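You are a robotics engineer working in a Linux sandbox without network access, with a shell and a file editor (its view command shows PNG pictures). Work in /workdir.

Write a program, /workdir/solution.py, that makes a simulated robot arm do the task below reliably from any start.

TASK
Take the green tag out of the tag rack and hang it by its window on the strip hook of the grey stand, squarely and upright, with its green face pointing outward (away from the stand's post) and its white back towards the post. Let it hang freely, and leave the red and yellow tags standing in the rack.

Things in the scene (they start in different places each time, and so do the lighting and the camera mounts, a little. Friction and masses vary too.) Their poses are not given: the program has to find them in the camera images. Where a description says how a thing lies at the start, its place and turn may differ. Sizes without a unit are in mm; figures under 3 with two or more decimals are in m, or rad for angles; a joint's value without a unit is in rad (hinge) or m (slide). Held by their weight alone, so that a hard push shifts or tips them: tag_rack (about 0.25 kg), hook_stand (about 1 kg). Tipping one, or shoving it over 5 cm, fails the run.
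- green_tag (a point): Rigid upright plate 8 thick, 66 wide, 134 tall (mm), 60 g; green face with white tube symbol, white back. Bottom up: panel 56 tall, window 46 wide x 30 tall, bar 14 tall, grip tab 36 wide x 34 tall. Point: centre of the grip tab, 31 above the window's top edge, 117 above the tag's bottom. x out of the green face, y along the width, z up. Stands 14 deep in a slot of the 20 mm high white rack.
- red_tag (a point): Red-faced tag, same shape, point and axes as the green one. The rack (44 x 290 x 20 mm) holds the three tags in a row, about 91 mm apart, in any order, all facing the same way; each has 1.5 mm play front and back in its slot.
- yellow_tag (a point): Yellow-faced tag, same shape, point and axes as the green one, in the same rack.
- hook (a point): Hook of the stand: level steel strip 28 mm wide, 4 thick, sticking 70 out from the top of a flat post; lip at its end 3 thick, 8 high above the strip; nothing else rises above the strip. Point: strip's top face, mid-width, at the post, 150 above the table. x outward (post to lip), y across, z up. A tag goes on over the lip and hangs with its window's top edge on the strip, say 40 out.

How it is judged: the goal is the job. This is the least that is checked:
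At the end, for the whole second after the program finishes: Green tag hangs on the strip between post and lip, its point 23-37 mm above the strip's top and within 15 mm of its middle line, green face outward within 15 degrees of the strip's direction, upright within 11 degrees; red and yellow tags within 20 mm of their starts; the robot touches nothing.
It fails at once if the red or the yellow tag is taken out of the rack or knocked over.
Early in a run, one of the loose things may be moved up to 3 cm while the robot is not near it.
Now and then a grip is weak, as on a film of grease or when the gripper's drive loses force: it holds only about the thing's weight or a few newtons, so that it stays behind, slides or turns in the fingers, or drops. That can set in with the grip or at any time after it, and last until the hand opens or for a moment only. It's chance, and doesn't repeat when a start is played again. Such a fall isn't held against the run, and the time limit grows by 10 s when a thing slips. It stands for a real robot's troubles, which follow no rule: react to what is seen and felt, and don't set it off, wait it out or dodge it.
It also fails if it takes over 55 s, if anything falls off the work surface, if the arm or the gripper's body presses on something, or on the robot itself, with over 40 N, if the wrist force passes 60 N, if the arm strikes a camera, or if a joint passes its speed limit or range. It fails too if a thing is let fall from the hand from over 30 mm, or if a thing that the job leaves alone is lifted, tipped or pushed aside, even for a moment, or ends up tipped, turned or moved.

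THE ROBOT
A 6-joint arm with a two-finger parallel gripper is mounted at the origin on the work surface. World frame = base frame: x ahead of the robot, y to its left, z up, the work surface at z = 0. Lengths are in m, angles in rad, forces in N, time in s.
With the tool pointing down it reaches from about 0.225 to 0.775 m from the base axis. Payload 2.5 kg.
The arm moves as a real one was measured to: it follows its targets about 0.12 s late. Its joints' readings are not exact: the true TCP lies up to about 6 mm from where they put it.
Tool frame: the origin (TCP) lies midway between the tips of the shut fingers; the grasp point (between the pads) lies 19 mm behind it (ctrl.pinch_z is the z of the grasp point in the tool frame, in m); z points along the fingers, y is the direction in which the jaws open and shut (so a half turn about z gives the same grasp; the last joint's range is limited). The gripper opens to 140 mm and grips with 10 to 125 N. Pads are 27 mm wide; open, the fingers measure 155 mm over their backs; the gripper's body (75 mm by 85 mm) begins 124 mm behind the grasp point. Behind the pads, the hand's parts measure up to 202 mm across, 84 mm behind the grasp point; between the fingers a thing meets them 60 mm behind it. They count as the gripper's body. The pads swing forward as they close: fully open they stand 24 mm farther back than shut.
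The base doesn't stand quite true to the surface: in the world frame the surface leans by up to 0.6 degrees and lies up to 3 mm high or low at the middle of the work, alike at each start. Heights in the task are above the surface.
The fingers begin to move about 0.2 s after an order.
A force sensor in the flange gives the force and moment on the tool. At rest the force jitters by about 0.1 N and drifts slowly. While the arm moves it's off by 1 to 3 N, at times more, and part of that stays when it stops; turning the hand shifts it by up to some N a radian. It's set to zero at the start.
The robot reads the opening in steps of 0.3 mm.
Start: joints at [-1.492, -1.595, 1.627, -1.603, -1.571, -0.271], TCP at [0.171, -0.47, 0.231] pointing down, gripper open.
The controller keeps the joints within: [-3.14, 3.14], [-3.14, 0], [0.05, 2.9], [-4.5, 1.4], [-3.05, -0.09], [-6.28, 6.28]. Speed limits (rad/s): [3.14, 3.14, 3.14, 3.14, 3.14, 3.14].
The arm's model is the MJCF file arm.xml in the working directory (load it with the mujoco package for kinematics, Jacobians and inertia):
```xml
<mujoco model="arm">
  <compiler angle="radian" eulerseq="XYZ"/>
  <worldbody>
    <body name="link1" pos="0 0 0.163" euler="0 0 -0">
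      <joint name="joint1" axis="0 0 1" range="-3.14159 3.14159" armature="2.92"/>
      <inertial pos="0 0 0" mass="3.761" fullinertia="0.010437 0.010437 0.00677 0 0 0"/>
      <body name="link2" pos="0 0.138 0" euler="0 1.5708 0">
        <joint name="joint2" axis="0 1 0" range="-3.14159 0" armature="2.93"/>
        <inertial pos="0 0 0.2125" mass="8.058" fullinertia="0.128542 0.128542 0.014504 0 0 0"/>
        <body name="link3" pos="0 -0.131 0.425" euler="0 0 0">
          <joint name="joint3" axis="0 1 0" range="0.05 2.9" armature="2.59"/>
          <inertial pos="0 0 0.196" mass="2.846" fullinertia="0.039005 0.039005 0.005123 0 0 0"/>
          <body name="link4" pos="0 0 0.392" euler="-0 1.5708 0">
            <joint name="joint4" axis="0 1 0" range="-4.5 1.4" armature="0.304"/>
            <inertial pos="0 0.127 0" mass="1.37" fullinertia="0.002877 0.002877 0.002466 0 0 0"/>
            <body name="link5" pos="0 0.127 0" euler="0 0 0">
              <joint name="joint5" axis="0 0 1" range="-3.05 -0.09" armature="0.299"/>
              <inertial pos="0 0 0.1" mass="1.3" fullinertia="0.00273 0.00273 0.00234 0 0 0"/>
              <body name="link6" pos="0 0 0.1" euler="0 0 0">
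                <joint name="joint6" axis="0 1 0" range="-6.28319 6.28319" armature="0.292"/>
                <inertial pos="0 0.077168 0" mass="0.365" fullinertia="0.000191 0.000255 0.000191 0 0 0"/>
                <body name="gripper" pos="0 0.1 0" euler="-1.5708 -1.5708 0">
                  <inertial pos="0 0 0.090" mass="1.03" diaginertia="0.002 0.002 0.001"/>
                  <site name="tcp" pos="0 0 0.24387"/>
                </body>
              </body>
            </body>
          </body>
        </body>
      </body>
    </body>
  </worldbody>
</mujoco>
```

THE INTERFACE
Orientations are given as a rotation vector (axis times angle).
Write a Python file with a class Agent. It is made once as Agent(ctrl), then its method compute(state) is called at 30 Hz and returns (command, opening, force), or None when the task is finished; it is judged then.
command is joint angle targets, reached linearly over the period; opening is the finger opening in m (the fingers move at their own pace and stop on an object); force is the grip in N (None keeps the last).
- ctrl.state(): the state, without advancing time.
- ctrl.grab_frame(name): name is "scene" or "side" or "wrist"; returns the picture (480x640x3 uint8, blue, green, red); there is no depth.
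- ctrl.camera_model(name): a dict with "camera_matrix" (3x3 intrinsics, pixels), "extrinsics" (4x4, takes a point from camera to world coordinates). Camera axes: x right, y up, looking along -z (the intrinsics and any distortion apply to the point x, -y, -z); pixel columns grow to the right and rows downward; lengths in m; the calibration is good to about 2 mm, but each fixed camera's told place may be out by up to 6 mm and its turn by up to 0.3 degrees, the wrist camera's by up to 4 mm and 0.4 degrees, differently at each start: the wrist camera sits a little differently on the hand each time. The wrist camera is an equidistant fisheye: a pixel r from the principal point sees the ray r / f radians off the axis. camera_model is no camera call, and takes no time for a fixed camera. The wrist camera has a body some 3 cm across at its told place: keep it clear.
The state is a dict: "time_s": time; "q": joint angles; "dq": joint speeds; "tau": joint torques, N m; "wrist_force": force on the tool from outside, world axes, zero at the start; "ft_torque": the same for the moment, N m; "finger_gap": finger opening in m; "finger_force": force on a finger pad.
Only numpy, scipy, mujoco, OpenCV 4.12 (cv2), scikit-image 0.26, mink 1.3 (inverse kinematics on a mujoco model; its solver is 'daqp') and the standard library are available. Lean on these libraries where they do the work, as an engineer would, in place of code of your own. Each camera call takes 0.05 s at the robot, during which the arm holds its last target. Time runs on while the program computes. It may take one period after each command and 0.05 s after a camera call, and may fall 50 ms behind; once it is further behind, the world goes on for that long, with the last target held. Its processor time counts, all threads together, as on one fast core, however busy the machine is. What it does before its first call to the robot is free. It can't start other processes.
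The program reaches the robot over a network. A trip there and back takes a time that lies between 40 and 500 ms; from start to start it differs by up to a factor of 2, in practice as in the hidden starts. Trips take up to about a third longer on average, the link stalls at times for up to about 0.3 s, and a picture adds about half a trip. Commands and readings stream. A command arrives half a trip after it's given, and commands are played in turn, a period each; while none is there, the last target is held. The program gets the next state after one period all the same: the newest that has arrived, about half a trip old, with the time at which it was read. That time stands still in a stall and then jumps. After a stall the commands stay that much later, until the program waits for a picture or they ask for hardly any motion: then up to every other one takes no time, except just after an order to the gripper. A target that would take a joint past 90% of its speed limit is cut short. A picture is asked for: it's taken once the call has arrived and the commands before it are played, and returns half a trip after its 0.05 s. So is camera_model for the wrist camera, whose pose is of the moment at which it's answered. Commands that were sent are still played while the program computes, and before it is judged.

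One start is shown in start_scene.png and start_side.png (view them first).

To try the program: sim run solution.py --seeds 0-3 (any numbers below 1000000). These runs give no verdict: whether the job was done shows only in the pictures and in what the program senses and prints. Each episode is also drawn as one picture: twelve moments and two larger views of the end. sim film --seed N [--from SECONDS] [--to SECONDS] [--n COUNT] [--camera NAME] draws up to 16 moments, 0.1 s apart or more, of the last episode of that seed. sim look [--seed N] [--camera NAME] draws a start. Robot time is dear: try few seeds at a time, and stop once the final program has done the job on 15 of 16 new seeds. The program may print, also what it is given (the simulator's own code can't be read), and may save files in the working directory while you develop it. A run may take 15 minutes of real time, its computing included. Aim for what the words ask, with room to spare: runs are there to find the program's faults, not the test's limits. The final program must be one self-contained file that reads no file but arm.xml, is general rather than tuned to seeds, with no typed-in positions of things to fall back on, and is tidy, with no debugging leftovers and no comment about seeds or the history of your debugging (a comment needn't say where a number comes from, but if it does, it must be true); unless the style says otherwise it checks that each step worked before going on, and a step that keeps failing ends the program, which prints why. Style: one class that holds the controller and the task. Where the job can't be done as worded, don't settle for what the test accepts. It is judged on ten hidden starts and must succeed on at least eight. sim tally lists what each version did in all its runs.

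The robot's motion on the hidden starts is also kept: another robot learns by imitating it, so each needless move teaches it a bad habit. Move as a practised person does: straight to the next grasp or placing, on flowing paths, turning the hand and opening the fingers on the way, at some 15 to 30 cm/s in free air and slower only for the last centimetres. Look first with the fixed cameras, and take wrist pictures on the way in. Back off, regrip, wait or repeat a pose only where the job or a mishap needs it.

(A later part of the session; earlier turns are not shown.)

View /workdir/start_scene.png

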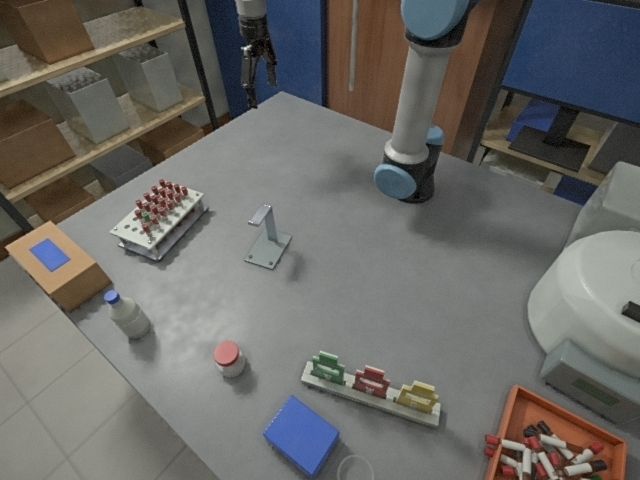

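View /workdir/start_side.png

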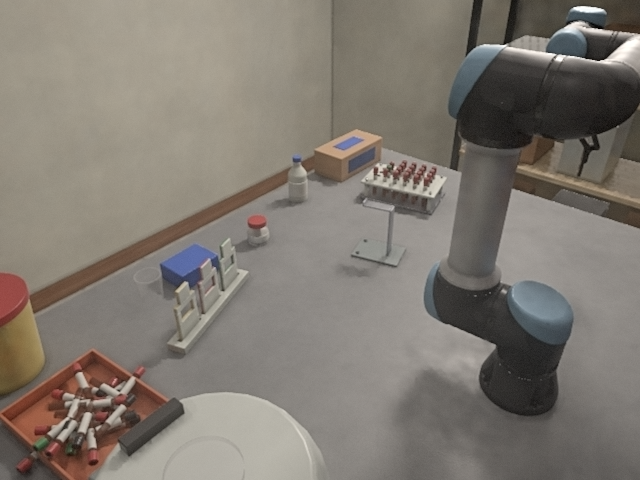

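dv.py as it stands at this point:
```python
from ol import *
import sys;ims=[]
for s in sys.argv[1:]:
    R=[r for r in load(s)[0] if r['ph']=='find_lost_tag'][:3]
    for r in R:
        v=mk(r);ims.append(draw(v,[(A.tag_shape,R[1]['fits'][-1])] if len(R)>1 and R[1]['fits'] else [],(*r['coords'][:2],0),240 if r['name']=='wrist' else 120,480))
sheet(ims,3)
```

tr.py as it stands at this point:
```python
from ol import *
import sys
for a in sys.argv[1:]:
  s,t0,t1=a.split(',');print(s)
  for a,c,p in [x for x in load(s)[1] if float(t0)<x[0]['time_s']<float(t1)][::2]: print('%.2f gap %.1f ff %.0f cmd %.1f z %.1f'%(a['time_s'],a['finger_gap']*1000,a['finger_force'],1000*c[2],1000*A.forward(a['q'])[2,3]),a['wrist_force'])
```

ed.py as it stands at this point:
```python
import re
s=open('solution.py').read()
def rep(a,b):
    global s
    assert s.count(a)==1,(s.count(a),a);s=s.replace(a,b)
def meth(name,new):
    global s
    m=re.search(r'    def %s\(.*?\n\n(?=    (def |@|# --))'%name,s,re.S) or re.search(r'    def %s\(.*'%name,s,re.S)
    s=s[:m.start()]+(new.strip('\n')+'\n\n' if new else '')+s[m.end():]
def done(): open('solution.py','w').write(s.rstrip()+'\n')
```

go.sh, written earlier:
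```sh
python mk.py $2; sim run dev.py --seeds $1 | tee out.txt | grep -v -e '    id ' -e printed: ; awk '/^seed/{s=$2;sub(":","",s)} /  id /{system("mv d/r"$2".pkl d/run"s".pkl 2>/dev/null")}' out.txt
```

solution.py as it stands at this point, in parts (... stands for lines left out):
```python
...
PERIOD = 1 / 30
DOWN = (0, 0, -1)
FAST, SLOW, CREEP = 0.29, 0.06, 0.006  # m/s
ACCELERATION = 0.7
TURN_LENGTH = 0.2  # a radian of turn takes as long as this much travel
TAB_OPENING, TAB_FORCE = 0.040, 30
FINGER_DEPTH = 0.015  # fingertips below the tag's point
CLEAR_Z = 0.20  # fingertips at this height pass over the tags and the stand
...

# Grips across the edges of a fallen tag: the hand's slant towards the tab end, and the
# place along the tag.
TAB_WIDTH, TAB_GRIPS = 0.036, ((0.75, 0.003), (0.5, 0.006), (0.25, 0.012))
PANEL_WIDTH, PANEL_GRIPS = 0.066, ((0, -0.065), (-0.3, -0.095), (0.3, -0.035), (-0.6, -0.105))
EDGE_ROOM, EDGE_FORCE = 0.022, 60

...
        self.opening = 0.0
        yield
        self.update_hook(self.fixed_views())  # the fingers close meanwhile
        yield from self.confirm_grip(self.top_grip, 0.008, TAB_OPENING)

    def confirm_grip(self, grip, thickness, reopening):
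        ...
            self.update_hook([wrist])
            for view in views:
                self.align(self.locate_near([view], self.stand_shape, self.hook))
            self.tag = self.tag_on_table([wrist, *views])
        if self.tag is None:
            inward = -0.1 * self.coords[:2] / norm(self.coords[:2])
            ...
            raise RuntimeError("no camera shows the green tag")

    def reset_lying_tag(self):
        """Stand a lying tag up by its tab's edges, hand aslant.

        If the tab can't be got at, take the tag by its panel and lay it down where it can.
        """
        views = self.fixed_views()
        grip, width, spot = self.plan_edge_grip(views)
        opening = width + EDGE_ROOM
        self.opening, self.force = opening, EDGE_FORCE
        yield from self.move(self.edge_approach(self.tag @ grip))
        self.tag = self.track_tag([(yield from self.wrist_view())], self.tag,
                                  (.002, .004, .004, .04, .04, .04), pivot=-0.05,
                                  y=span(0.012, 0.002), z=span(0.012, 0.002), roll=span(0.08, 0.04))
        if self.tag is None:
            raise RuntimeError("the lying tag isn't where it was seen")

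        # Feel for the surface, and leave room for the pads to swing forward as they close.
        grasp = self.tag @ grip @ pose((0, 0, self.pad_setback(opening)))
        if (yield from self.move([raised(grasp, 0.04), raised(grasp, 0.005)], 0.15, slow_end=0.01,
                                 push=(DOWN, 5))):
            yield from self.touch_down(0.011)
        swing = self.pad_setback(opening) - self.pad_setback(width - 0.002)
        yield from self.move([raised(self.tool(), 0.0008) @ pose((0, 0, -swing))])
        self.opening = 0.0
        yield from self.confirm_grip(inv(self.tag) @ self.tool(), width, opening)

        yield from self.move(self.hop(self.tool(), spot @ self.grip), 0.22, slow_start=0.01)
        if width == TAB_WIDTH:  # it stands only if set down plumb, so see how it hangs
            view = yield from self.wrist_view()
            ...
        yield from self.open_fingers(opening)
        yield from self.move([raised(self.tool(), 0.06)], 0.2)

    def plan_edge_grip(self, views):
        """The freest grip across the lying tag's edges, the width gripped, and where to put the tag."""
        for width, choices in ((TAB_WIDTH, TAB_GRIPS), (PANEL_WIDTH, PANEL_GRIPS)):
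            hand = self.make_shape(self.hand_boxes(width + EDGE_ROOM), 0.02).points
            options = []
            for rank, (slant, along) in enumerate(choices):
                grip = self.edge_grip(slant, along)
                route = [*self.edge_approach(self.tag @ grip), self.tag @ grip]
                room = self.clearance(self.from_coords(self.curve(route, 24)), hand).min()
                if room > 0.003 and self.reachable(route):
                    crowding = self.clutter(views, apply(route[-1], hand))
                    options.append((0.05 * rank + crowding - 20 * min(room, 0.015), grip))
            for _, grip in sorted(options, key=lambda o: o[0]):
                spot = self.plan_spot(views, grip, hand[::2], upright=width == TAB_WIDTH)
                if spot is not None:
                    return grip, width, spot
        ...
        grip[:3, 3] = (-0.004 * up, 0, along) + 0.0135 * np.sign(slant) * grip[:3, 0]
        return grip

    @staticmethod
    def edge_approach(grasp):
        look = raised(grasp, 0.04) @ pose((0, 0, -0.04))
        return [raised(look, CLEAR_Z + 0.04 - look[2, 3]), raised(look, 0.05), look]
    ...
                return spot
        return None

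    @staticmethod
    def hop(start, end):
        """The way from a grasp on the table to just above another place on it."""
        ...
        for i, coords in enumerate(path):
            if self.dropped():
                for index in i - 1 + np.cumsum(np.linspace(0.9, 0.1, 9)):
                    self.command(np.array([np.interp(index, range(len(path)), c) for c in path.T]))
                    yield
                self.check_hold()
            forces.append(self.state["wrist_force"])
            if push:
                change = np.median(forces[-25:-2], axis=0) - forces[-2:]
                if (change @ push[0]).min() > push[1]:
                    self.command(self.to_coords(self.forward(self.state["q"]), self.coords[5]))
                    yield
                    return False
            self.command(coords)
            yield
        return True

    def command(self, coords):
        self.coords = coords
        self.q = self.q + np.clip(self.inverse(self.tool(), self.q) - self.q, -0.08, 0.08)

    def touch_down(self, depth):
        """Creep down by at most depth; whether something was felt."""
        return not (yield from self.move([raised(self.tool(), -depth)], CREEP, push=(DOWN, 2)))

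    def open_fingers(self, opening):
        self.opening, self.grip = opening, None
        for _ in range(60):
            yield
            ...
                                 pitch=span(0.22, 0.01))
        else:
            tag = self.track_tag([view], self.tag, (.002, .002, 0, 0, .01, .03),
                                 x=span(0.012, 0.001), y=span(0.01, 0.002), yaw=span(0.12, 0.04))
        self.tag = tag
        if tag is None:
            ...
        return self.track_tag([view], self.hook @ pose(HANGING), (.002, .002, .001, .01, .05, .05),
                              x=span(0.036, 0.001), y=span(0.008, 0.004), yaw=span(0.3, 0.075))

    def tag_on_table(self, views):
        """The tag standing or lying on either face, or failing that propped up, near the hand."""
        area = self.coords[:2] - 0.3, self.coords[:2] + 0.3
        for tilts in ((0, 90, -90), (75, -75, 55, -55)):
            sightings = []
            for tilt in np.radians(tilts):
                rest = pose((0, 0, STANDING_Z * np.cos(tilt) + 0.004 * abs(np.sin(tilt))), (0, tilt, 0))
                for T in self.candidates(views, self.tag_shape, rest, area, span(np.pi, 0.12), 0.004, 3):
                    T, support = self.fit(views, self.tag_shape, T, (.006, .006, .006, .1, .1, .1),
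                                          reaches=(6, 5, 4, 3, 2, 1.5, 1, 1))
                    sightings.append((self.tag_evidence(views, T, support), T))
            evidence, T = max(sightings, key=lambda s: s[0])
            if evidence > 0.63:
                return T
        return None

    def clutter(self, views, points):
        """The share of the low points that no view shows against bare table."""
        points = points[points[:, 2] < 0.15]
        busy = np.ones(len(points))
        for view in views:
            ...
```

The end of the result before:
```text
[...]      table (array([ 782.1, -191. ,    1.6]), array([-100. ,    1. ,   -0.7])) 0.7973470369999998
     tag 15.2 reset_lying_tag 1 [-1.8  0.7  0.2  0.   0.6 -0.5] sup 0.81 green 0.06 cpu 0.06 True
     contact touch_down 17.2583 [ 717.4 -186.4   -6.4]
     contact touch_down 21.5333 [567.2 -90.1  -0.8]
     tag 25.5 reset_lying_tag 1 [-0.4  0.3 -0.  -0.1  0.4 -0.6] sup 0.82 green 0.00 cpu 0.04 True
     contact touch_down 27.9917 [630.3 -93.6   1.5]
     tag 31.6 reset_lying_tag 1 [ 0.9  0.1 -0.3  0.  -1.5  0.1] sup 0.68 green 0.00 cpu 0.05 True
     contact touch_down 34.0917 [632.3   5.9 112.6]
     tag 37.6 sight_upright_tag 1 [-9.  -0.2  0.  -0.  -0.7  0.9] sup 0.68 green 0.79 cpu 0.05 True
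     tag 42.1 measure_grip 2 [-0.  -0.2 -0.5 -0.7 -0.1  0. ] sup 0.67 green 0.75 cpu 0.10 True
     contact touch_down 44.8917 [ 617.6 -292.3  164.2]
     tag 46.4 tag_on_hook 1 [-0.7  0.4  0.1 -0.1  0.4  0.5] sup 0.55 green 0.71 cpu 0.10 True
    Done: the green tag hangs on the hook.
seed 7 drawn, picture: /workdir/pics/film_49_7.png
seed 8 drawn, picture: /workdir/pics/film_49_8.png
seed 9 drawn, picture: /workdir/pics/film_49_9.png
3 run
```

```bash
cd /workdir; python dv.py 7; cp d/run7.pkl d/runD7b.pkl; python tr.py 7,7.2,8.6
```

View /workdir/m.png

View /workdir/pics/film_49_9.png

```text
7
7.39 gap 6.9 ff 31 cmd 108.3 z 108.1 [ 0.45 -1.57  0.75]
7.46 gap 8.0 ff 3 cmd 110.0 z 108.0 [ 0.17 -1.19  0.2 ]
7.52 gap 8.0 ff 2 cmd 113.4 z 108.0 [ 0.31 -1.19  0.6 ]
7.58 gap 8.0 ff 2 cmd 117.5 z 108.0 [ 0.12 -1.36  0.36]
7.66 gap 8.0 ff 2 cmd 122.1 z 108.2 [ 0.47 -1.07 -0.06]
7.72 gap 8.0 ff 2 cmd 128.9 z 108.7 [ 0.26 -1.27 -0.38]
7.78 gap 8.0 ff 1 cmd 138.8 z 110.5 [ 0.74 -1.33 -1.  ]
7.86 gap 8.0 ff 1 cmd 151.6 z 114.0 [ 0.55 -1.25  0.09]
7.92 gap 8.0 ff 1 cmd 165.4 z 117.2 [-0.12 -1.3  -0.6 ]
7.97 gap 8.0 ff 1 cmd 177.2 z 120.5 [ 0.03 -1.47 -0.1 ]
8.02 gap 8.0 ff 1 cmd 185.9 z 124.9 [ 0.02 -1.55 -0.45]
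8.12 gap 8.0 ff 1 cmd 192.0 z 139.4 [-0.27 -0.96 -1.09]
8.19 gap 0.3 ff 0 cmd 195.2 z 151.6 [-0.61 -1.02 -0.72]
8.26 gap 0.0 ff 0 cmd 196.6 z 164.5 [-0.25 -1.87  0.96]
8.32 gap 0.0 ff 0 cmd 196.9 z 174.6 [-1.3  -0.93 -0.01]
8.37 gap 0.0 ff 0 cmd 197.0 z 181.7 [ 0.09 -1.42 -1.05]
8.43 gap 0.0 ff 0 cmd 197.0 z 188.8 [-0.93 -0.88  0.55]
8.53 gap 0.0 ff 0 cmd 196.9 z 194.4 [ 0.09 -1.06  0.7 ]
8.59 gap 0.0 ff 0 cmd 196.5 z 196.0 [ 0.59 -1.06  0.93]
```

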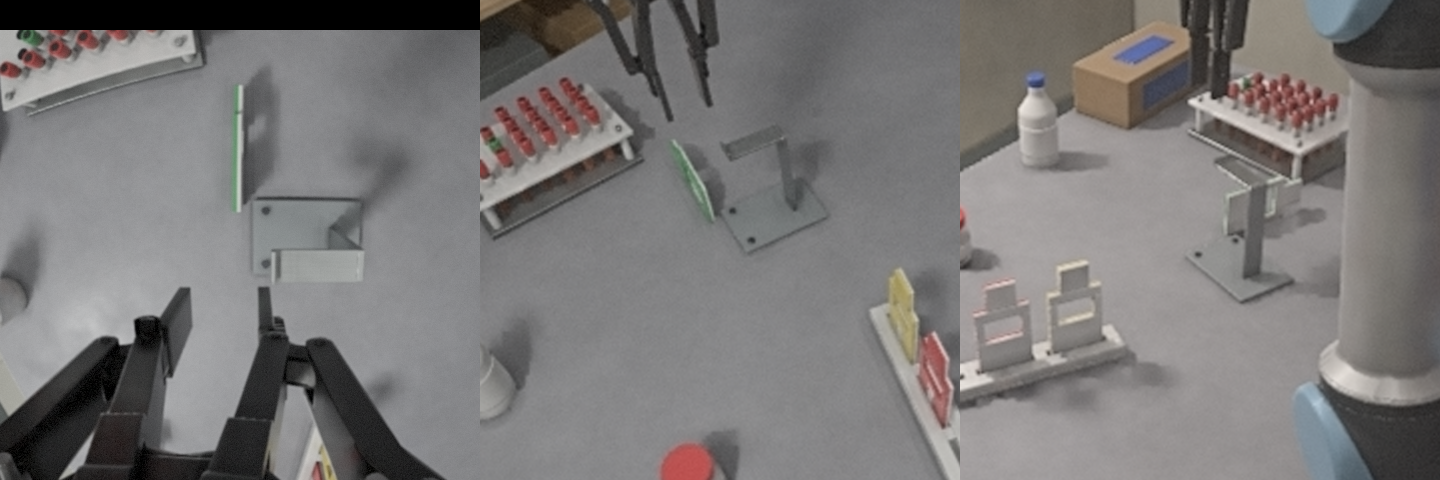

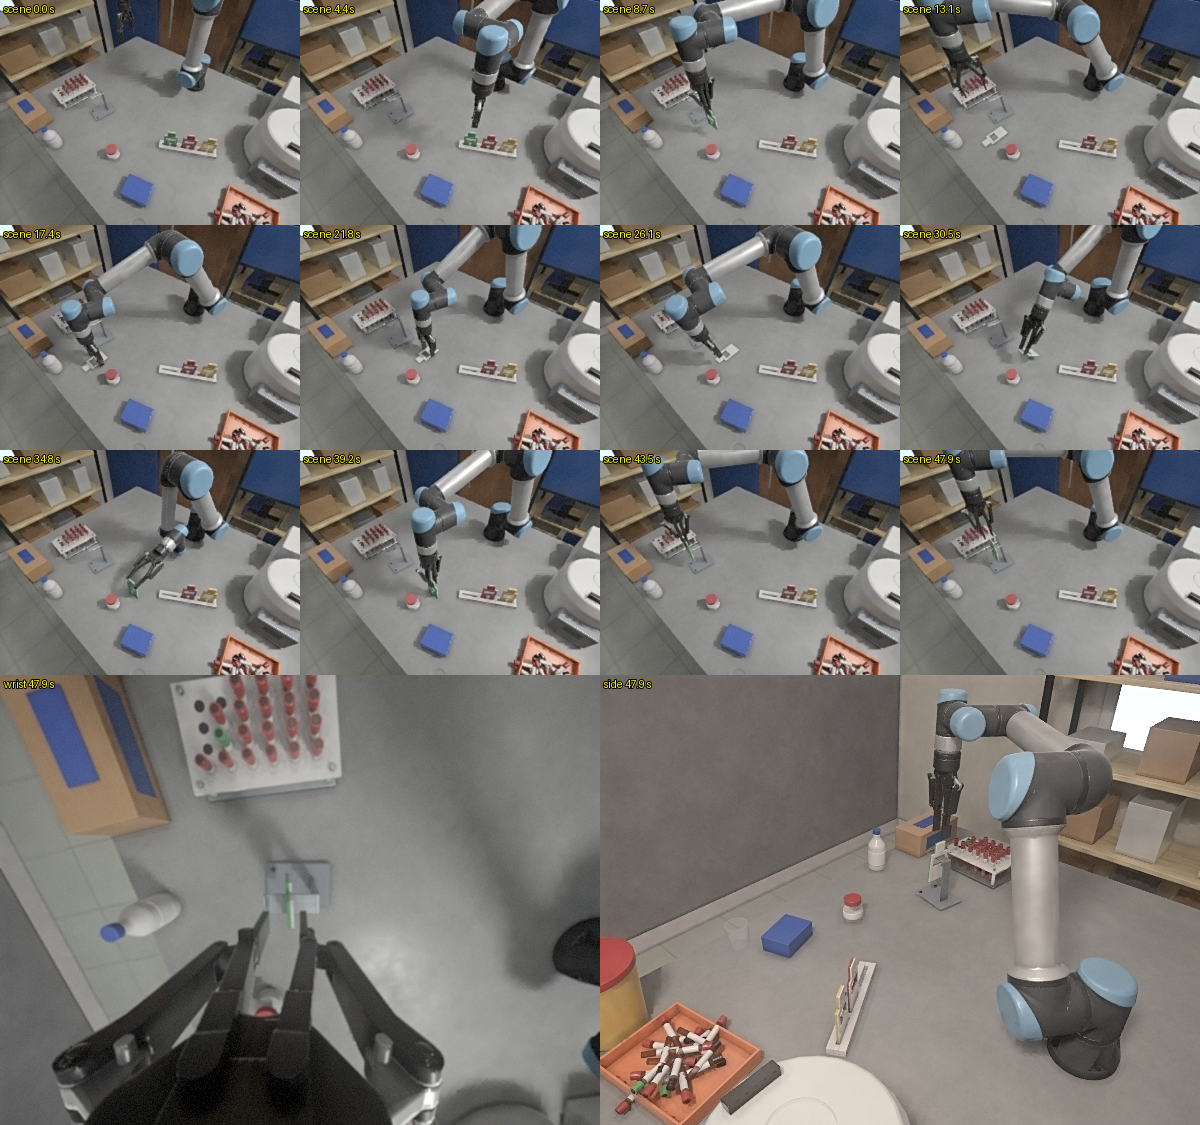

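```bash
cd /workdir; python - <<'E'
from ed import *
meth('tag_on_table','''
    def tag_on_table(self, views):
        """The tag near the hand: standing or flat, else on a side edge, else propped on something."""
        area = self.coords[:2] - 0.3, self.coords[:2] + 0.3
        pitched = [pose((0, 0, STANDING_Z * np.cos(a) + 0.004 * abs(np.sin(a))), (0, a, 0))
                   for a in np.radians([0, 90, -90, 75, -75, 55, -55])]
        on_side = [pose((0, 0, PANEL_WIDTH / 2), (a, 0, 0)) for a in np.radians([90, -90])]
        sightings = []
        for rests in (pitched[:3], on_side, pitched[3:]):
            for rest in rests:
                for T in self.candidates(views, self.tag_shape, rest, area, span(np.pi, 0.12), 0.004, 3):
                    T, support = self.fit(views, self.tag_shape, T, (.006, .006, .006, .1, .1, .1),
                                          reaches=(6, 5, 4, 3, 2, 1.5, 1, 1))
                    sightings.append((self.tag_evidence(views, T, support), T))
            evidence, T = max(sightings, key=lambda s: s[0])
            if evidence > 0.75:
                break
        return T if evidence > 0.63 else None
''')
rep('''        """The freest grip across the lying tag's edges, the width gripped, and where to put the tag."""
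        for width, choices in ((TAB_WIDTH, TAB_GRIPS), (PANEL_WIDTH, PANEL_GRIPS)):
''','''        """The freest grip on the lying tag, the width gripped, and where to put the tag."""
        if abs(self.tag[2, 1]) > 0.8:
            kinds = [(THICKNESS, [self.side_grip(slant) for slant, _ in TAB_GRIPS])]
        else:
            kinds = [(TAB_WIDTH, [self.edge_grip(*g) for g in TAB_GRIPS]),
                     (PANEL_WIDTH, [self.edge_grip(*g) for g in PANEL_GRIPS])]
        for width, grips in kinds:
''')
rep('''            for rank, (slant, along) in enumerate(choices):
                grip = self.edge_grip(slant, along)
''','''            for rank, grip in enumerate(grips):
''')
rep("upright=width == TAB_WIDTH","upright=width != PANEL_WIDTH")
rep('''    @staticmethod
    def edge_approach(''','''    def side_grip(self, slant):
        """The tool in the frame of a tag that rests on a side edge, jaws across the tab's thickness."""
        return pose(turn=(np.sign(self.tag[2, 1]) * (slant - np.pi / 2), 0, 0)) @ self.top_grip

    @staticmethod
    def edge_approach(''')
rep('''        # Feel for the surface, and leave room for the pads to swing forward as they close.
        grasp = self.tag @ grip @ pose((0, 0, self.pad_setback(opening)))
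        if (yield from self.move([raised(grasp, 0.04), raised(grasp, 0.005)], 0.15, slow_end=0.01,
                                 push=(DOWN, 5))):
            yield from self.touch_down(0.011)
        swing = self.pad_setback(opening) - self.pad_setback(width - 0.002)
        yield from self.move([raised(self.tool(), 0.0008) @ pose((0, 0, -swing))])
''','''        grasp = self.tag @ grip @ pose((0, 0, self.pad_setback(opening)))
        free = yield from self.move([raised(grasp, 0.04), raised(grasp, 0.005)], 0.15, slow_end=0.01,
                                    push=(DOWN, 5))
        if width != THICKNESS:
            # Feel for the surface, and leave room for the pads to swing forward as they close.
            if free:
                yield from self.touch_down(0.011)
            swing = self.pad_setback(opening) - self.pad_setback(width - 0.004)
            yield from self.move([raised(self.tool(), 0.001) @ pose((0, 0, -swing))])
''')
rep("opening = width + EDGE_ROOM","opening = width + EDGE_ROOM")
rep('''                                  (.002, .004, .004, .04, .04, .04), pivot=-0.05,
                                  y=span(0.012, 0.002), z=span(0.012, 0.002), roll=span(0.08, 0.04))''',
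'''                                  (.002, .004, .004, .04, .04, .04), pivot=-0.05,
                                  z=span(0.012, 0.002), **sideways)''')
rep('''        yield from self.move(self.edge_approach(self.tag @ grip))
''','''        yield from self.move(self.edge_approach(self.tag @ grip))
        sideways = (dict(x=span(0.012, 0.001), pitch=span(0.06, 0.02)) if width == THICKNESS
                    else dict(y=span(0.014, 0.002), roll=span(0.08, 0.04)))
''')
rep("Stand a lying tag up by its tab's edges, hand aslant.","Stand a lying tag up by its tab, hand aslant.")
rep("x=span(0.012, 0.001), y=span(0.01, 0.002), yaw","x=span(0.02, 0.001), y=span(0.015, 0.003), yaw")
meth('command','''
    def command(self, coords):
        """Step to a pose close by: in one period, or in more if a joint would go too fast."""
        self.coords = coords
        goal = self.inverse(self.tool(), self.q)
        periods = int(abs(goal - self.q).max() / (JOINT_SPEED * PERIOD)) + 1
        for q in np.linspace(self.q, goal, periods + 1)[1:]:
            self.q = q
            yield
''')
rep('''                    self.command(np.array([np.interp(index, range(len(path)), c) for c in path.T]))
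                    yield
''','''                    braking = [np.interp(index, range(len(path)), column) for column in path.T]
                    yield from self.command(np.array(braking))
''')
rep('''                    self.command(self.to_coords(self.forward(self.state["q"]), self.coords[5]))
                    yield
''','''                    touched = self.forward(self.state["q"])
                    yield from self.command(self.to_coords(touched, self.coords[5]))
''')
rep('''            self.command(coords)
            yield
''','''            yield from self.command(coords)
''')
rep("ACCELERATION = 0.7\n","ACCELERATION = 0.7\nJOINT_SPEED = 2.0\n")
rep("self.top_grip, 0.008, TAB_OPENING","self.top_grip, THICKNESS, TAB_OPENING")
rep("SLOTS = (","THICKNESS, TAB_WIDTH, PANEL_WIDTH = 0.008, 0.036, 0.066\nSLOTS = (")
rep("TAB_WIDTH, TAB_GRIPS = 0.036, (","TAB_GRIPS = (")
rep("PANEL_WIDTH, PANEL_GRIPS = 0.066, (","PANEL_GRIPS = (")
import ed
ed.s=ed.s.replace("plan_edge_grip","plan_reset").replace("edge_approach","low_approach")
done()
E
bash go.sh 10-25 | grep -v -e drawn -e calibrate | sed 's/(forces smoothed.*limit)//'
```

```text
seed 10: ran (16.71 s, 1.13 s of it while the program computed)
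  peaks : {'wrist_N': 16.16, 'joint_speed': 0.27}
     near rack [('wrist', [0.9, -9.8, -0.0, -0.1])] [0.66, 0.6, 0.63]
     tag 5.8 sight_upright_tag 1 [-0.4  1.4 -0.   0.   0.8  0.2] sup 0.53 green 0.76 cpu 0.04 True
     near stand [('scene', [0.0, -19.3, 0.0, -4.3]), ('side', [-1.5, -18.5, 0.0, -2.3])] [0.74, 0.7, 0.76, 0.7, 0.69, 0.69]
     near stand [('wrist', [-3.4, -12.0, 0.0, 0.4])] [0.72, 0.48, 0.51]
     near stand [('scene', [4.6, 11.9, 0.0, -0.6])] [0.72, 0.7, 0.72]
     tag 11.1 measure_grip 2 [-0.3 -0.8 -1.6 -0.  -0.1 -0. ] sup 0.76 green 0.71 cpu 0.12 True
     contact touch_down 13.6167 [ 548.7 -160.9  167.3]
     tag 15.2 tag_on_hook 1 [0.3 0.4 0.  0.1 0.2 0. ] sup 0.66 green 0.73 cpu 0.10 True
    Done: the green tag hangs on the hook.
seed 11: ran (16.03 s, 1.09 s of it while the program computed)
  peaks : {'wrist_N': 15.02, 'joint_speed': 0.38}
     near rack [('wrist', [0.2, 0.2, 0.0, -0.4])] [0.72, 0.58, 0.65]
     tag 5.5 sight_upright_tag 1 [ 0.4 -1.5 -0.   0.   0.9  0.1] sup 0.63 green 0.84 cpu 0.04 True
     near stand [('scene', [-16.1, 20.8, -0.0, 0.6]), ('side', [-15.4, 21.5, -0.0, 1.5])] [0.73, 0.75, 0.73, 0.72, 0.64, 0.75]
     near stand [('wrist', [4.2, -2.1, -0.0, -1.3])] [0.53, 0.4, 0.44]
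     near stand [('side', [-1.5, 1.9, 0.0, 3.7])] [0.73, 0.7, 0.73]
     tag 10.5 measure_grip 2 [-0.3 -0.5 -1.2  0.1 -0.  -0. ] sup 0.69 green 0.89 cpu 0.09 True
     contact touch_down 12.85 [ 616.  -156.8  167. ]
     tag 14.5 tag_on_hook 1 [-0.8  0.   0.  -0.1  0.3 -0.1] sup 0.64 green 0.80 cpu 0.08 True
    Done: the green tag hangs on the hook.
seed 12: ran (16.72 s, 1.14 s of it while the program computed)
  peaks : {'wrist_N': 18.87, 'joint_speed': 0.29}
     near rack [('wrist', [-1.6, -3.7, 0.0, 0.0])] [0.79, 0.6, 0.53]
     tag 5.3 sight_upright_tag 1 [-0.2  0.1  0.   0.   0.3  0.1] sup 0.61 green 0.85 cpu 0.05 True
     near stand [('scene', [-11.6, 11.3, 0.0, -0.2]), ('side', [-10.7, 10.4, 0.0, 2.2])] [0.72, 0.78, 0.71, 0.77, 0.72, 0.71]
     near stand [('wrist', [-0.8, -4.7, 0.0, -0.8])] [0.68, 0.44, 0.44]
     near stand [('scene', [1.0, 5.4, -0.0, -0.3])] [0.72, 0.73, 0.72]
     tag 10.4 measure_grip 2 [-0.1 -0.1 -5.1 -0.4  0.  -0. ] sup 0.65 green 0.93 cpu 0.12 True
     contact touch_down 13.5667 [ 532.3 -141.9  167.1]
     tag 15.2 tag_on_hook 1 [ 0.3  0.1 -0.   0.  -0.8 -1.1] sup 0.63 green 0.87 cpu 0.08 True
    Done: the green tag hangs on the hook.
seed 13: ran (14.88 s, 1.15 s of it while the program computed)
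  peaks : {'wrist_N': 14.97, 'joint_speed': 0.33}
     near rack [('wrist', [3.3, -17.3, -0.0, 0.8])] [0.71, 0.59, 0.56]
     tag 4.6 sight_upright_tag 1 [ 0.3  8.2 -0.   0.   1.2  0. ] sup 0.50 green 0.55 cpu 0.06 True
     near stand [('scene', [-13.2, -24.4, -0.0, 0.4]), ('side', [-13.2, -24.2, -0.0, 3.1])] [0.71, 0.71, 0.72, 0.7, 0.71, 0.7]
     near stand [('wrist', [0.8, -5.8, -0.0, -1.3])] [0.68, 0.45, 0.46]
     near stand [('scene', [0.6, 7.5, 0.0, -1.7])] [0.71, 0.71, 0.71]
     tag 9.5 measure_grip 2 [-0.1  6.2 -0.6 -0.1  0.  -0. ] sup 0.69 green 0.72 cpu 0.09 True
     contact touch_down 11.8 [ 569.9 -303.2  167.5]
     tag 13.4 tag_on_hook 1 [ 0.   0.2  0.   0.   0.5 -0. ] sup 0.65 green 0.73 cpu 0.12 True
    Done: the green tag hangs on the hook.
seed 14: ran (15.59 s, 1.1 s of it while the program computed)
  peaks : {'wrist_N': 14.89, 'joint_speed': 0.33}
     near rack [('wrist', [1.0, -6.9, 0.0, -0.5])] [0.78, 0.59, 0.69]
     tag 4.8 sight_upright_tag 1 [-0.2 -0.1  0.  -0.   0.2  0. ] sup 0.71 green 0.80 cpu 0.05 True
     near stand [('scene', [17.1, -13.1, 0.0, -0.2])] [0.73, 0.0, 0.7, 0.0, 0.73, 0.0]
     near stand [('wrist', [-2.8, -8.1, 0.0, -0.0])] [0.53, 0.32, 0.35]
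     near stand [('scene', [4.4, 8.5, 0.0, 0.5])] [0.75, 0.74, 0.74]
     tag 9.7 measure_grip 2 [-0.1  0.  -2.5 -0.2 -0.1  0. ] sup 0.71 green 0.86 cpu 0.10 True
     contact touch_down 12.425 [ 643.2 -144.9  166.7]
     tag 14.1 tag_on_hook 1 [ 0.2  0.2  0.   0.1 -0.5 -0.6] sup 0.63 green 0.84 cpu 0.11 True
    Done: the green tag hangs on the hook.
seed 15: ran (15.48 s, 1.03 s of it while the program computed)
  peaks : {'wrist_N': 18.98, 'joint_speed': 0.36}
     near rack [('wrist', [3.8, -3.1, 0.0, 0.4])] [0.81, 0.72, 0.64]
     tag 4.8 sight_upright_tag 1 [-0.2  0.7  0.   0.  -0.  -0. ] sup 0.74 green 0.68 cpu 0.04 True
     near stand [('scene', [24.4, 6.5, -0.0, -0.6]), ('side', [24.3, 7.0, -0.0, 0.5])] [0.75, 0.8, 0.73, 0.8, 0.74, 0.79]
     near stand [('wrist', [1.3, -7.0, 0.0, 0.1])] [0.57, 0.43, 0.49]
     near stand [('scene', [-0.9, 6.5, 0.0, -0.3])] [0.79, 0.54, 0.47]
     tag 9.6 measure_grip 2 [-0.1 -2.  -4.5 -0.1 -0.  -0.1] sup 0.66 green 0.81 cpu 0.10 True
     contact touch_down 12.5 [493.8 -52.7 166.8]
     tag 14.0 tag_on_hook 1 [-0.   1.   0.   0.1 -0.1 -0.4] sup 0.61 green 0.74 cpu 0.08 True
    Done: the green tag hangs on the hook.
seed 16: ran (35.35 s, 2.4 s of it while the program computed)
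  peaks : {'wrist_N': 18.22, 'joint_speed': 0.44}
     near rack [('wrist', [-6.4, -53.0, 0.0, -0.3])] [0.42, 0.5, 0.4]
     tag 5.1 sight_upright_tag 1 [-1.2  5.8 -0.   0.   0.6  0. ] sup 0.41 green 0.21 cpu 0.05 True
     near stand [('scene', [-14.0, -12.5, -0.0, -0.4]), ('side', [-14.6, -13.0, -0.0, 1.0])] [0.78, 0.79, 0.77, 0.79, 0.76, 0.78]
    At 9.4 s: the fingers didn't close firmly on the tab.
     near rack [] [0.41, 0.44, 0.4]
     near rack [('scene', [6.8, 51.9, -0.0, 0.3]), ('side', [3.9, 60.6, -0.0, 0.2])] [0.8, 0.76, 0.68, 0.63, 0.79, 0.53]
     tag 10.9 sight_upright_tag 1 [-5.9 -0.1 -0.1  0.  -2.1 -0.2] sup 0.37 green 0.77 cpu 0.06 False
    At 10.9 s: the wrist camera doesn't show the green tag where it should stand.
     tag 12.1 tag_on_hook 1 [-36.   -8.    0.    0.    0.  -17.2] sup 0.00 green 0.00 cpu 0.01 False
     near stand [] [0.0, 0.0, 0.0]
     near stand [('scene', [1.3, 0.9, -0.0, -0.6])] [0.8, 0.79, 0.76]
     near stand [('side', [-0.4, -0.5, -0.0, 1.2])] [0.8, 0.8, 0.79]
     near rack [('wrist', [-5.6, -5.0, 0.0, -0.2])] [0.74, 0.64, 0.7]
     tag 16.6 sight_upright_tag 1 [ 0.2 -0.9  0.  -0.   0.1 -0.1] sup 0.63 green 0.39 cpu 0.04 True
     near stand [('scene', [-0.5, -0.2, 0.0, -1.4]), ('side', [-0.2, 0.3, 0.0, 0.6])] [0.75, 0.81, 0.78, 0.81, 0.75, 0.79]
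    At 23.6 s: the tag slipped out of the fingers.
     near rack [('wrist', [-1.0, -14.8, 0.0, -0.0])] [0.52, 0.49, 0.48]
     tag 24.6 sight_upright_tag 1 [ 0.6  9.2 -0.  -0.   1.3 -0. ] sup 0.50 green 0.66 cpu 0.04 True
     near stand [('scene', [-0.2, -0.2, 0.0, -0.7]), ('side', [0.3, 0.4, 0.0, 1.6])] [0.74, 0.8, 0.75, 0.8, 0.78, 0.8]
     near stand [('wrist', [-9.7, -6.7, 0.0, 1.0])] [0.66, 0.39, 0.41]
     near stand [('scene', [9.2, 5.6, 0.0, 0.2])] [0.78, 0.79, 0.7]
     tag 29.5 measure_grip 2 [-0.2  3.1 -7.2  0.2  0.1 -0. ] sup 0.67 green 0.69 cpu 0.08 True
     contact touch_down 32.2667 [ 504.9 -250.8  171.5]
     tag 33.8 tag_on_hook 1 [ 0.   0.2  0.   0.1  0.4 -0. ] sup 0.63 green 0.71 cpu 0.09 True
    Done: the green tag hangs on the hook.
seed 17: ran (30.09 s, 1.59 s of it while the program computed)
  peaks : {'wrist_N': 12.63, 'joint_speed': 0.31}
     near rack [('wrist', [-3.9, -54.0, -0.0, -0.3])] [0.62, 0.59, 0.64]
     tag 5.4 sight_upright_tag 1 [-2.1  8.5  0.   0.   0.2 -0. ] sup 0.52 green 0.23 cpu 0.05 True
     near stand [('scene', [6.1, -15.7, 0.0, -0.7]), ('side', [7.1, -16.4, 0.0, -0.8])] [0.75, 0.73, 0.74, 0.74, 0.74, 0.73]
    At 9.7 s: the fingers didn't close firmly on the tab.
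     near rack [('wrist', [-0.5, 49.0, 0.0, 0.0])] [0.64, 0.53, 0.52]
     tag 10.7 sight_upright_tag 1 [ 0.6  1.7  0.  -0.   0.2  0.1] sup 0.59 green 0.87 cpu 0.04 True
     near stand [('scene', [-0.2, 0.3, 0.0, -0.0]), ('side', [0.4, -0.1, 0.0, -0.7])] [0.74, 0.73, 0.73, 0.72, 0.68, 0.73]
    At 13.7 s: the tag slipped out of the fingers.
     near rack [('wrist', [-0.1, -0.1, 0.0, -0.0])] [0.61, 0.58, 0.6]
     tag 14.6 sight_upright_tag 1 [-0.5  2.1 -0.   0.   0.5  0.1] sup 0.57 green 0.86 cpu 0.05 True
     near stand [('scene', [-0.1, 0.3, 0.0, -0.1]), ('side', [-1.4, 1.2, 0.0, -2.6])] [0.74, 0.73, 0.75, 0.74, 0.73, 0.73]
    At 17.6 s: the tag slipped out of the fingers.
     near rack [('wrist', [-0.0, 0.4, 0.0, 0.1])] [0.62, 0.6, 0.61]
     tag 18.5 sight_upright_tag 1 [-0.4  1.7 -0.   0.   0.6  0. ] sup 0.57 green 0.87 cpu 0.04 True
     near stand [('scene', [0.2, -0.7, 0.0, 1.2]), ('side', [0.4, -0.5, 0.0, 0.2])] [0.75, 0.73, 0.74, 0.74, 0.74, 0.72]
     near stand [('wrist', [-5.4, -4.7, 0.0, -0.3])] [0.78, 0.42, 0.48]
     near stand [('side', [3.7, 6.3, -0.0, -2.8])] [0.7, 0.7, 0.72]
     tag 24.6 measure_grip 2 [-0.5  0.5 -1.8 -0.1  0.  -0. ] sup 0.72 green 0.75 cpu 0.09 True
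     contact touch_down 26.9667 [ 528.  -291.2  167.9]
     tag 28.6 tag_on_hook 1 [-0.2  0.3  0.1 -0.1  0.6  0.2] sup 0.67 green 0.79 cpu 0.10 True
    Done: the green tag hangs on the hook.
seed 18: ran (15.85 s, 1.05 s of it while the program computed)
  peaks : {'wrist_N': 11.64, 'joint_speed': 0.37}
     near rack [('wrist', [2.6, -7.4, 0.0, 0.2])] [0.69, 0.56, 0.62]
     tag 5.2 sight_upright_tag 1 [ 0.   1.7  0.  -0.   0.2 -0. ] sup 0.52 green 0.82 cpu 0.04 True
     near stand [('scene', [-7.6, 28.5, 0.0, 0.6]), ('side', [-8.5, 29.0, 0.0, 1.8])] [0.8, 0.77, 0.8, 0.77, 0.68, 0.78]
     near stand [('wrist', [2.2, -9.1, 0.0, -0.8])] [0.66, 0.34, 0.37]
     near stand [('side', [-4.9, 10.6, 0.0, -1.1])] [0.75, 0.75, 0.75]
     tag 10.0 measure_grip 2 [-0.4 -1.  -3.2 -0.3 -0.1  0. ] sup 0.68 green 0.86 cpu 0.13 True
     contact touch_down 12.8083 [633.  -59.7 166.7]
     tag 14.4 tag_on_hook 1 [-0.3  0.6  0.1 -0.   0.4  0.4] sup 0.65 green 0.81 cpu 0.09 True
    Done: the green tag hangs on the hook.
seed 19: ran (15.82 s, 1.14 s of it while the program computed)
  peaks : {'wrist_N': 19.01, 'joint_speed': 0.35}
     near rack [('wrist', [6.2, -5.3, 0.0, -0.3])] [0.59, 0.78, 0.53]
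     tag 4.9 sight_upright_tag 1 [ 0.2  0.7 -0.   0.   1.1  0.2] sup 0.66 green 0.71 cpu 0.04 True
     near stand [('scene', [12.0, 19.2, -0.0, 0.2]), ('side', [11.9, 19.4, -0.0, 0.3])] [0.81, 0.76, 0.81, 0.76, 0.79, 0.75]
     near stand [('wrist', [3.5, -6.7, 0.0, -0.9])] [0.67, 0.38, 0.6]
     near stand [('side', [-3.6, 6.8, 0.0, -0.5])] [0.77, 0.77, 0.75]
     tag 9.7 measure_grip 2 [-0.   0.6 -4.5 -0.3 -0.1 -0. ] sup 0.70 green 0.83 cpu 0.12 True
     contact touch_down 12.6417 [ 518.1 -264.3  167.6]
     tag 14.3 tag_on_hook 1 [-0.2 -0.2  0.   0.1 -0.9 -1.5] sup 0.71 green 0.81 cpu 0.13 True
    Done: the green tag hangs on the hook.
seed 20: ran (15.34 s, 1.1 s of it while the program computed)
  peaks : {'wrist_N': 17.42, 'joint_speed': 0.36}
     near rack [('wrist', [-0.6, 1.0, 0.0, -0.1])] [0.7, 0.52, 0.59]
     tag 4.7 sight_upright_tag 1 [-0.  -0.3  0.  -0.   0.3  0.1] sup 0.51 green 0.87 cpu 0.04 True
     near stand [('scene', [0.8, -22.0, -0.0, -1.0]), ('side', [0.1, -24.1, -0.0, 0.8])] [0.8, 0.81, 0.79, 0.8, 0.8, 0.81]
     near stand [('wrist', [-0.6, 0.2, -0.0, 0.1])] [0.66, 0.44, 0.45]
     near stand [('side', [0.5, -2.1, -0.0, 2.4])] [0.8, 0.79, 0.79]
     tag 9.9 measure_grip 2 [-0.3 -2.8 -1.7  2.  -0.1 -0. ] sup 0.67 green 0.88 cpu 0.13 True
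     contact touch_down 12.2333 [ 416.9 -224.   167.6]
     tag 13.8 tag_on_hook 1 [ 0.1  0.7  0.   0.1  0.3 -0. ] sup 0.62 green 0.81 cpu 0.11 True
    Done: the green tag hangs on the hook.
seed 21: ran (16.13 s, 1.1 s of it while the program computed)
  peaks : {'wrist_N': 12.34, 'joint_speed': 0.3}
     near rack [('wrist', [6.6, -2.2, 0.0, -0.7])] [0.79, 0.72, 0.72]
     tag 4.9 sight_upright_tag 1 [ 0.5 -2.2 -0.  -0.   0.8 -0.1] sup 0.72 green 0.73 cpu 0.04 True
     near stand [('scene', [17.7, -24.1, 0.0, -0.3]), ('side', [15.8, -23.0, 0.0, -0.6])] [0.69, 0.73, 0.69, 0.78, 0.68, 0.77]
     near stand [('wrist', [3.0, -5.5, 0.0, -0.5])] [0.67, 0.46, 0.49]
     near stand [('side', [-4.9, 5.5, 0.0, 1.1])] [0.81, 0.8, 0.78]
     tag 10.6 measure_grip 2 [-0.1  0.5 -3.8 -0.1  0.   0.1] sup 0.73 green 0.70 cpu 0.10 True
     contact touch_down 13.1667 [ 531.5 -276.9  167.8]
     tag 14.7 tag_on_hook 1 [-0.1  0.3  0.  -0.   0.1 -0.5] sup 0.67 green 0.71 cpu 0.12 True
    Done: the green tag hangs on the hook.
seed 22: ran (16.69 s, 1.02 s of it while the program computed)
  peaks : {'wrist_N': 13.49, 'joint_speed': 0.24}
     near rack [('wrist', [2.9, -8.9, 0.0, 0.3])] [0.73, 0.7, 0.58]
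     tag 5.3 sight_upright_tag 1 [ 0.  -0.2 -0.  -0.   1.  -0. ] sup 0.65 green 0.75 cpu 0.04 True
     near stand [('scene', [19.9, -4.6, 0.0, 0.1]), ('side', [19.2, -4.2, 0.0, -1.1])] [0.69, 0.74, 0.69, 0.74, 0.59, 0.72]
     near stand [('wrist', [8.1, -8.1, 0.0, 0.2])] [0.78, 0.51, 0.51]
     near stand [('side', [-8.4, 8.2, -0.0, 0.0])] [0.76, 0.75, 0.73]
     tag 10.9 measure_grip 2 [ 0.   0.5 -3.7 -0.2  0.   0. ] sup 0.69 green 0.73 cpu 0.11 True
     contact touch_down 13.6167 [ 620.8 -188.2  167.2]
     tag 15.2 tag_on_hook 1 [-0.2 -0.1 -0.   0.  -0.4 -0.4] sup 0.65 green 0.78 cpu 0.08 True
    Done: the green tag hangs on the hook.
seed 23: ran (18.37 s, 1.18 s of it while the program computed)
  peaks : {'wrist_N': 17.66, 'joint_speed': 0.35}
     near rack [('wrist', [4.2, -2.6, 0.0, -0.2])] [0.78, 0.71, 0.69]
     tag 5.9 sight_upright_tag 1 [ 0.2 -0.6  0.  -0.   0.1 -0.1] sup 0.70 green 0.77 cpu 0.04 True
     near stand [('scene', [19.3, -13.8, 0.0, 1.0]), ('side', [18.3, -13.8, 0.0, 0.4])] [0.76, 0.8, 0.77, 0.8, 0.74, 0.79]
     near stand [('wrist', [3.3, -6.0, -0.0, -1.5])] [0.62, 0.47, 0.36]
     near stand [('side', [-5.6, 6.8, 0.0, 0.6])] [0.81, 0.81, 0.8]
     tag 12.6 measure_grip 2 [-0.2  0.2 -2.9  0.2 -0.  -0. ] sup 0.73 green 0.69 cpu 0.09 True
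     contact touch_down 15.2083 [ 600.2 -300.6  167.8]
     tag 16.9 tag_on_hook 1 [-0.4  0.1 -0.   0.1 -0.  -0.4] sup 0.64 green 0.71 cpu 0.09 True
    Done: the green tag hangs on the hook.
seed 24: ran (20.07 s, 1.3 s of it while the program computed)
  peaks : {'wrist_N': 13.81, 'joint_speed': 0.28}
     near rack [('wrist', [-0.6, -4.0, 0.0, -0.0])] [0.56, 0.78, 0.51]
     tag 4.8 sight_upright_tag 1 [0.2 0.5 0.  0.  0.2 0. ] sup 0.71 green 0.73 cpu 0.04 True
     near stand [('scene', [-14.4, -26.0, 0.0, -0.9]), ('side', [-15.8, -26.4, 0.0, -3.8])] [0.7, 0.64, 0.7, 0.69, 0.67, 0.7]
    At 7.9 s: the tag slipped out of the fingers.
     near rack [('wrist', [-0.3, -8.1, 0.0, 0.0])] [0.56, 0.51, 0.71]
     tag 9.2 sight_upright_tag 1 [ 0.5  9.2 -0.   0.   1.   0.1] sup 0.70 green 0.72 cpu 0.04 True
     near stand [('scene', [2.5, 1.0, 0.0, 0.2]), ('side', [2.5, -4.5, 0.0, 3.7])] [0.7, 0.65, 0.7, 0.67, 0.7, 0.69]
     near stand [('wrist', [-2.7, -5.0, -0.0, -0.4])] [0.76, 0.67, 0.47]
     near stand [('scene', [0.5, 5.3, 0.0, 0.4])] [0.72, 0.72, 0.71]
     tag 14.3 measure_grip 2 [ 0.1 -0.3 -3.3 -0.1 -0.1 -0.1] sup 0.69 green 0.79 cpu 0.09 True
     contact touch_down 16.95 [ 526.5 -296.7  167.7]
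     tag 18.6 tag_on_hook 1 [-0.1  0.1  0.  -0.  -0.  -0.2] sup 0.69 green 0.80 cpu 0.11 True
    Done: the green tag hangs on the hook.
seed 25: ran (15.3 s, 1.02 s of it while the program computed)
  peaks : {'wrist_N': 8.95, 'joint_speed': 0.31}
     near rack [('wrist', [3.0, -3.1, 0.0, -0.1])] [0.79, 0.64, 0.67]
     tag 4.3 sight_upright_tag 1 [-0.4 -1.1 -0.   0.   0.5  0.1] sup 0.67 green 0.77 cpu 0.04 True
     near stand [('scene', [17.2, -10.8, -0.0, 0.3]), ('side', [16.5, -10.4, -0.0, -0.3])] [0.76, 0.67, 0.76, 0.64, 0.76, 0.67]
     near stand [('wrist', [4.1, -6.4, -0.0, -0.4])] [0.73, 0.56, 0.34]
     near stand [('side', [-3.9, 5.8, 0.0, 0.7])] [0.75, 0.74, 0.75]
     tag 9.9 measure_grip 2 [ 0.   0.2 -2.8 -0.4 -0.1  0. ] sup 0.71 green 0.81 cpu 0.10 True
     contact touch_down 12.275 [ 647.  -345.6  167.8]
     tag 13.8 tag_on_hook 1 [ 0.   0.5  0.  -0.  -0.4 -0.1] sup 0.68 green 0.78 cpu 0.11 True
    Done: the green tag hangs on the hook.
16 run
```

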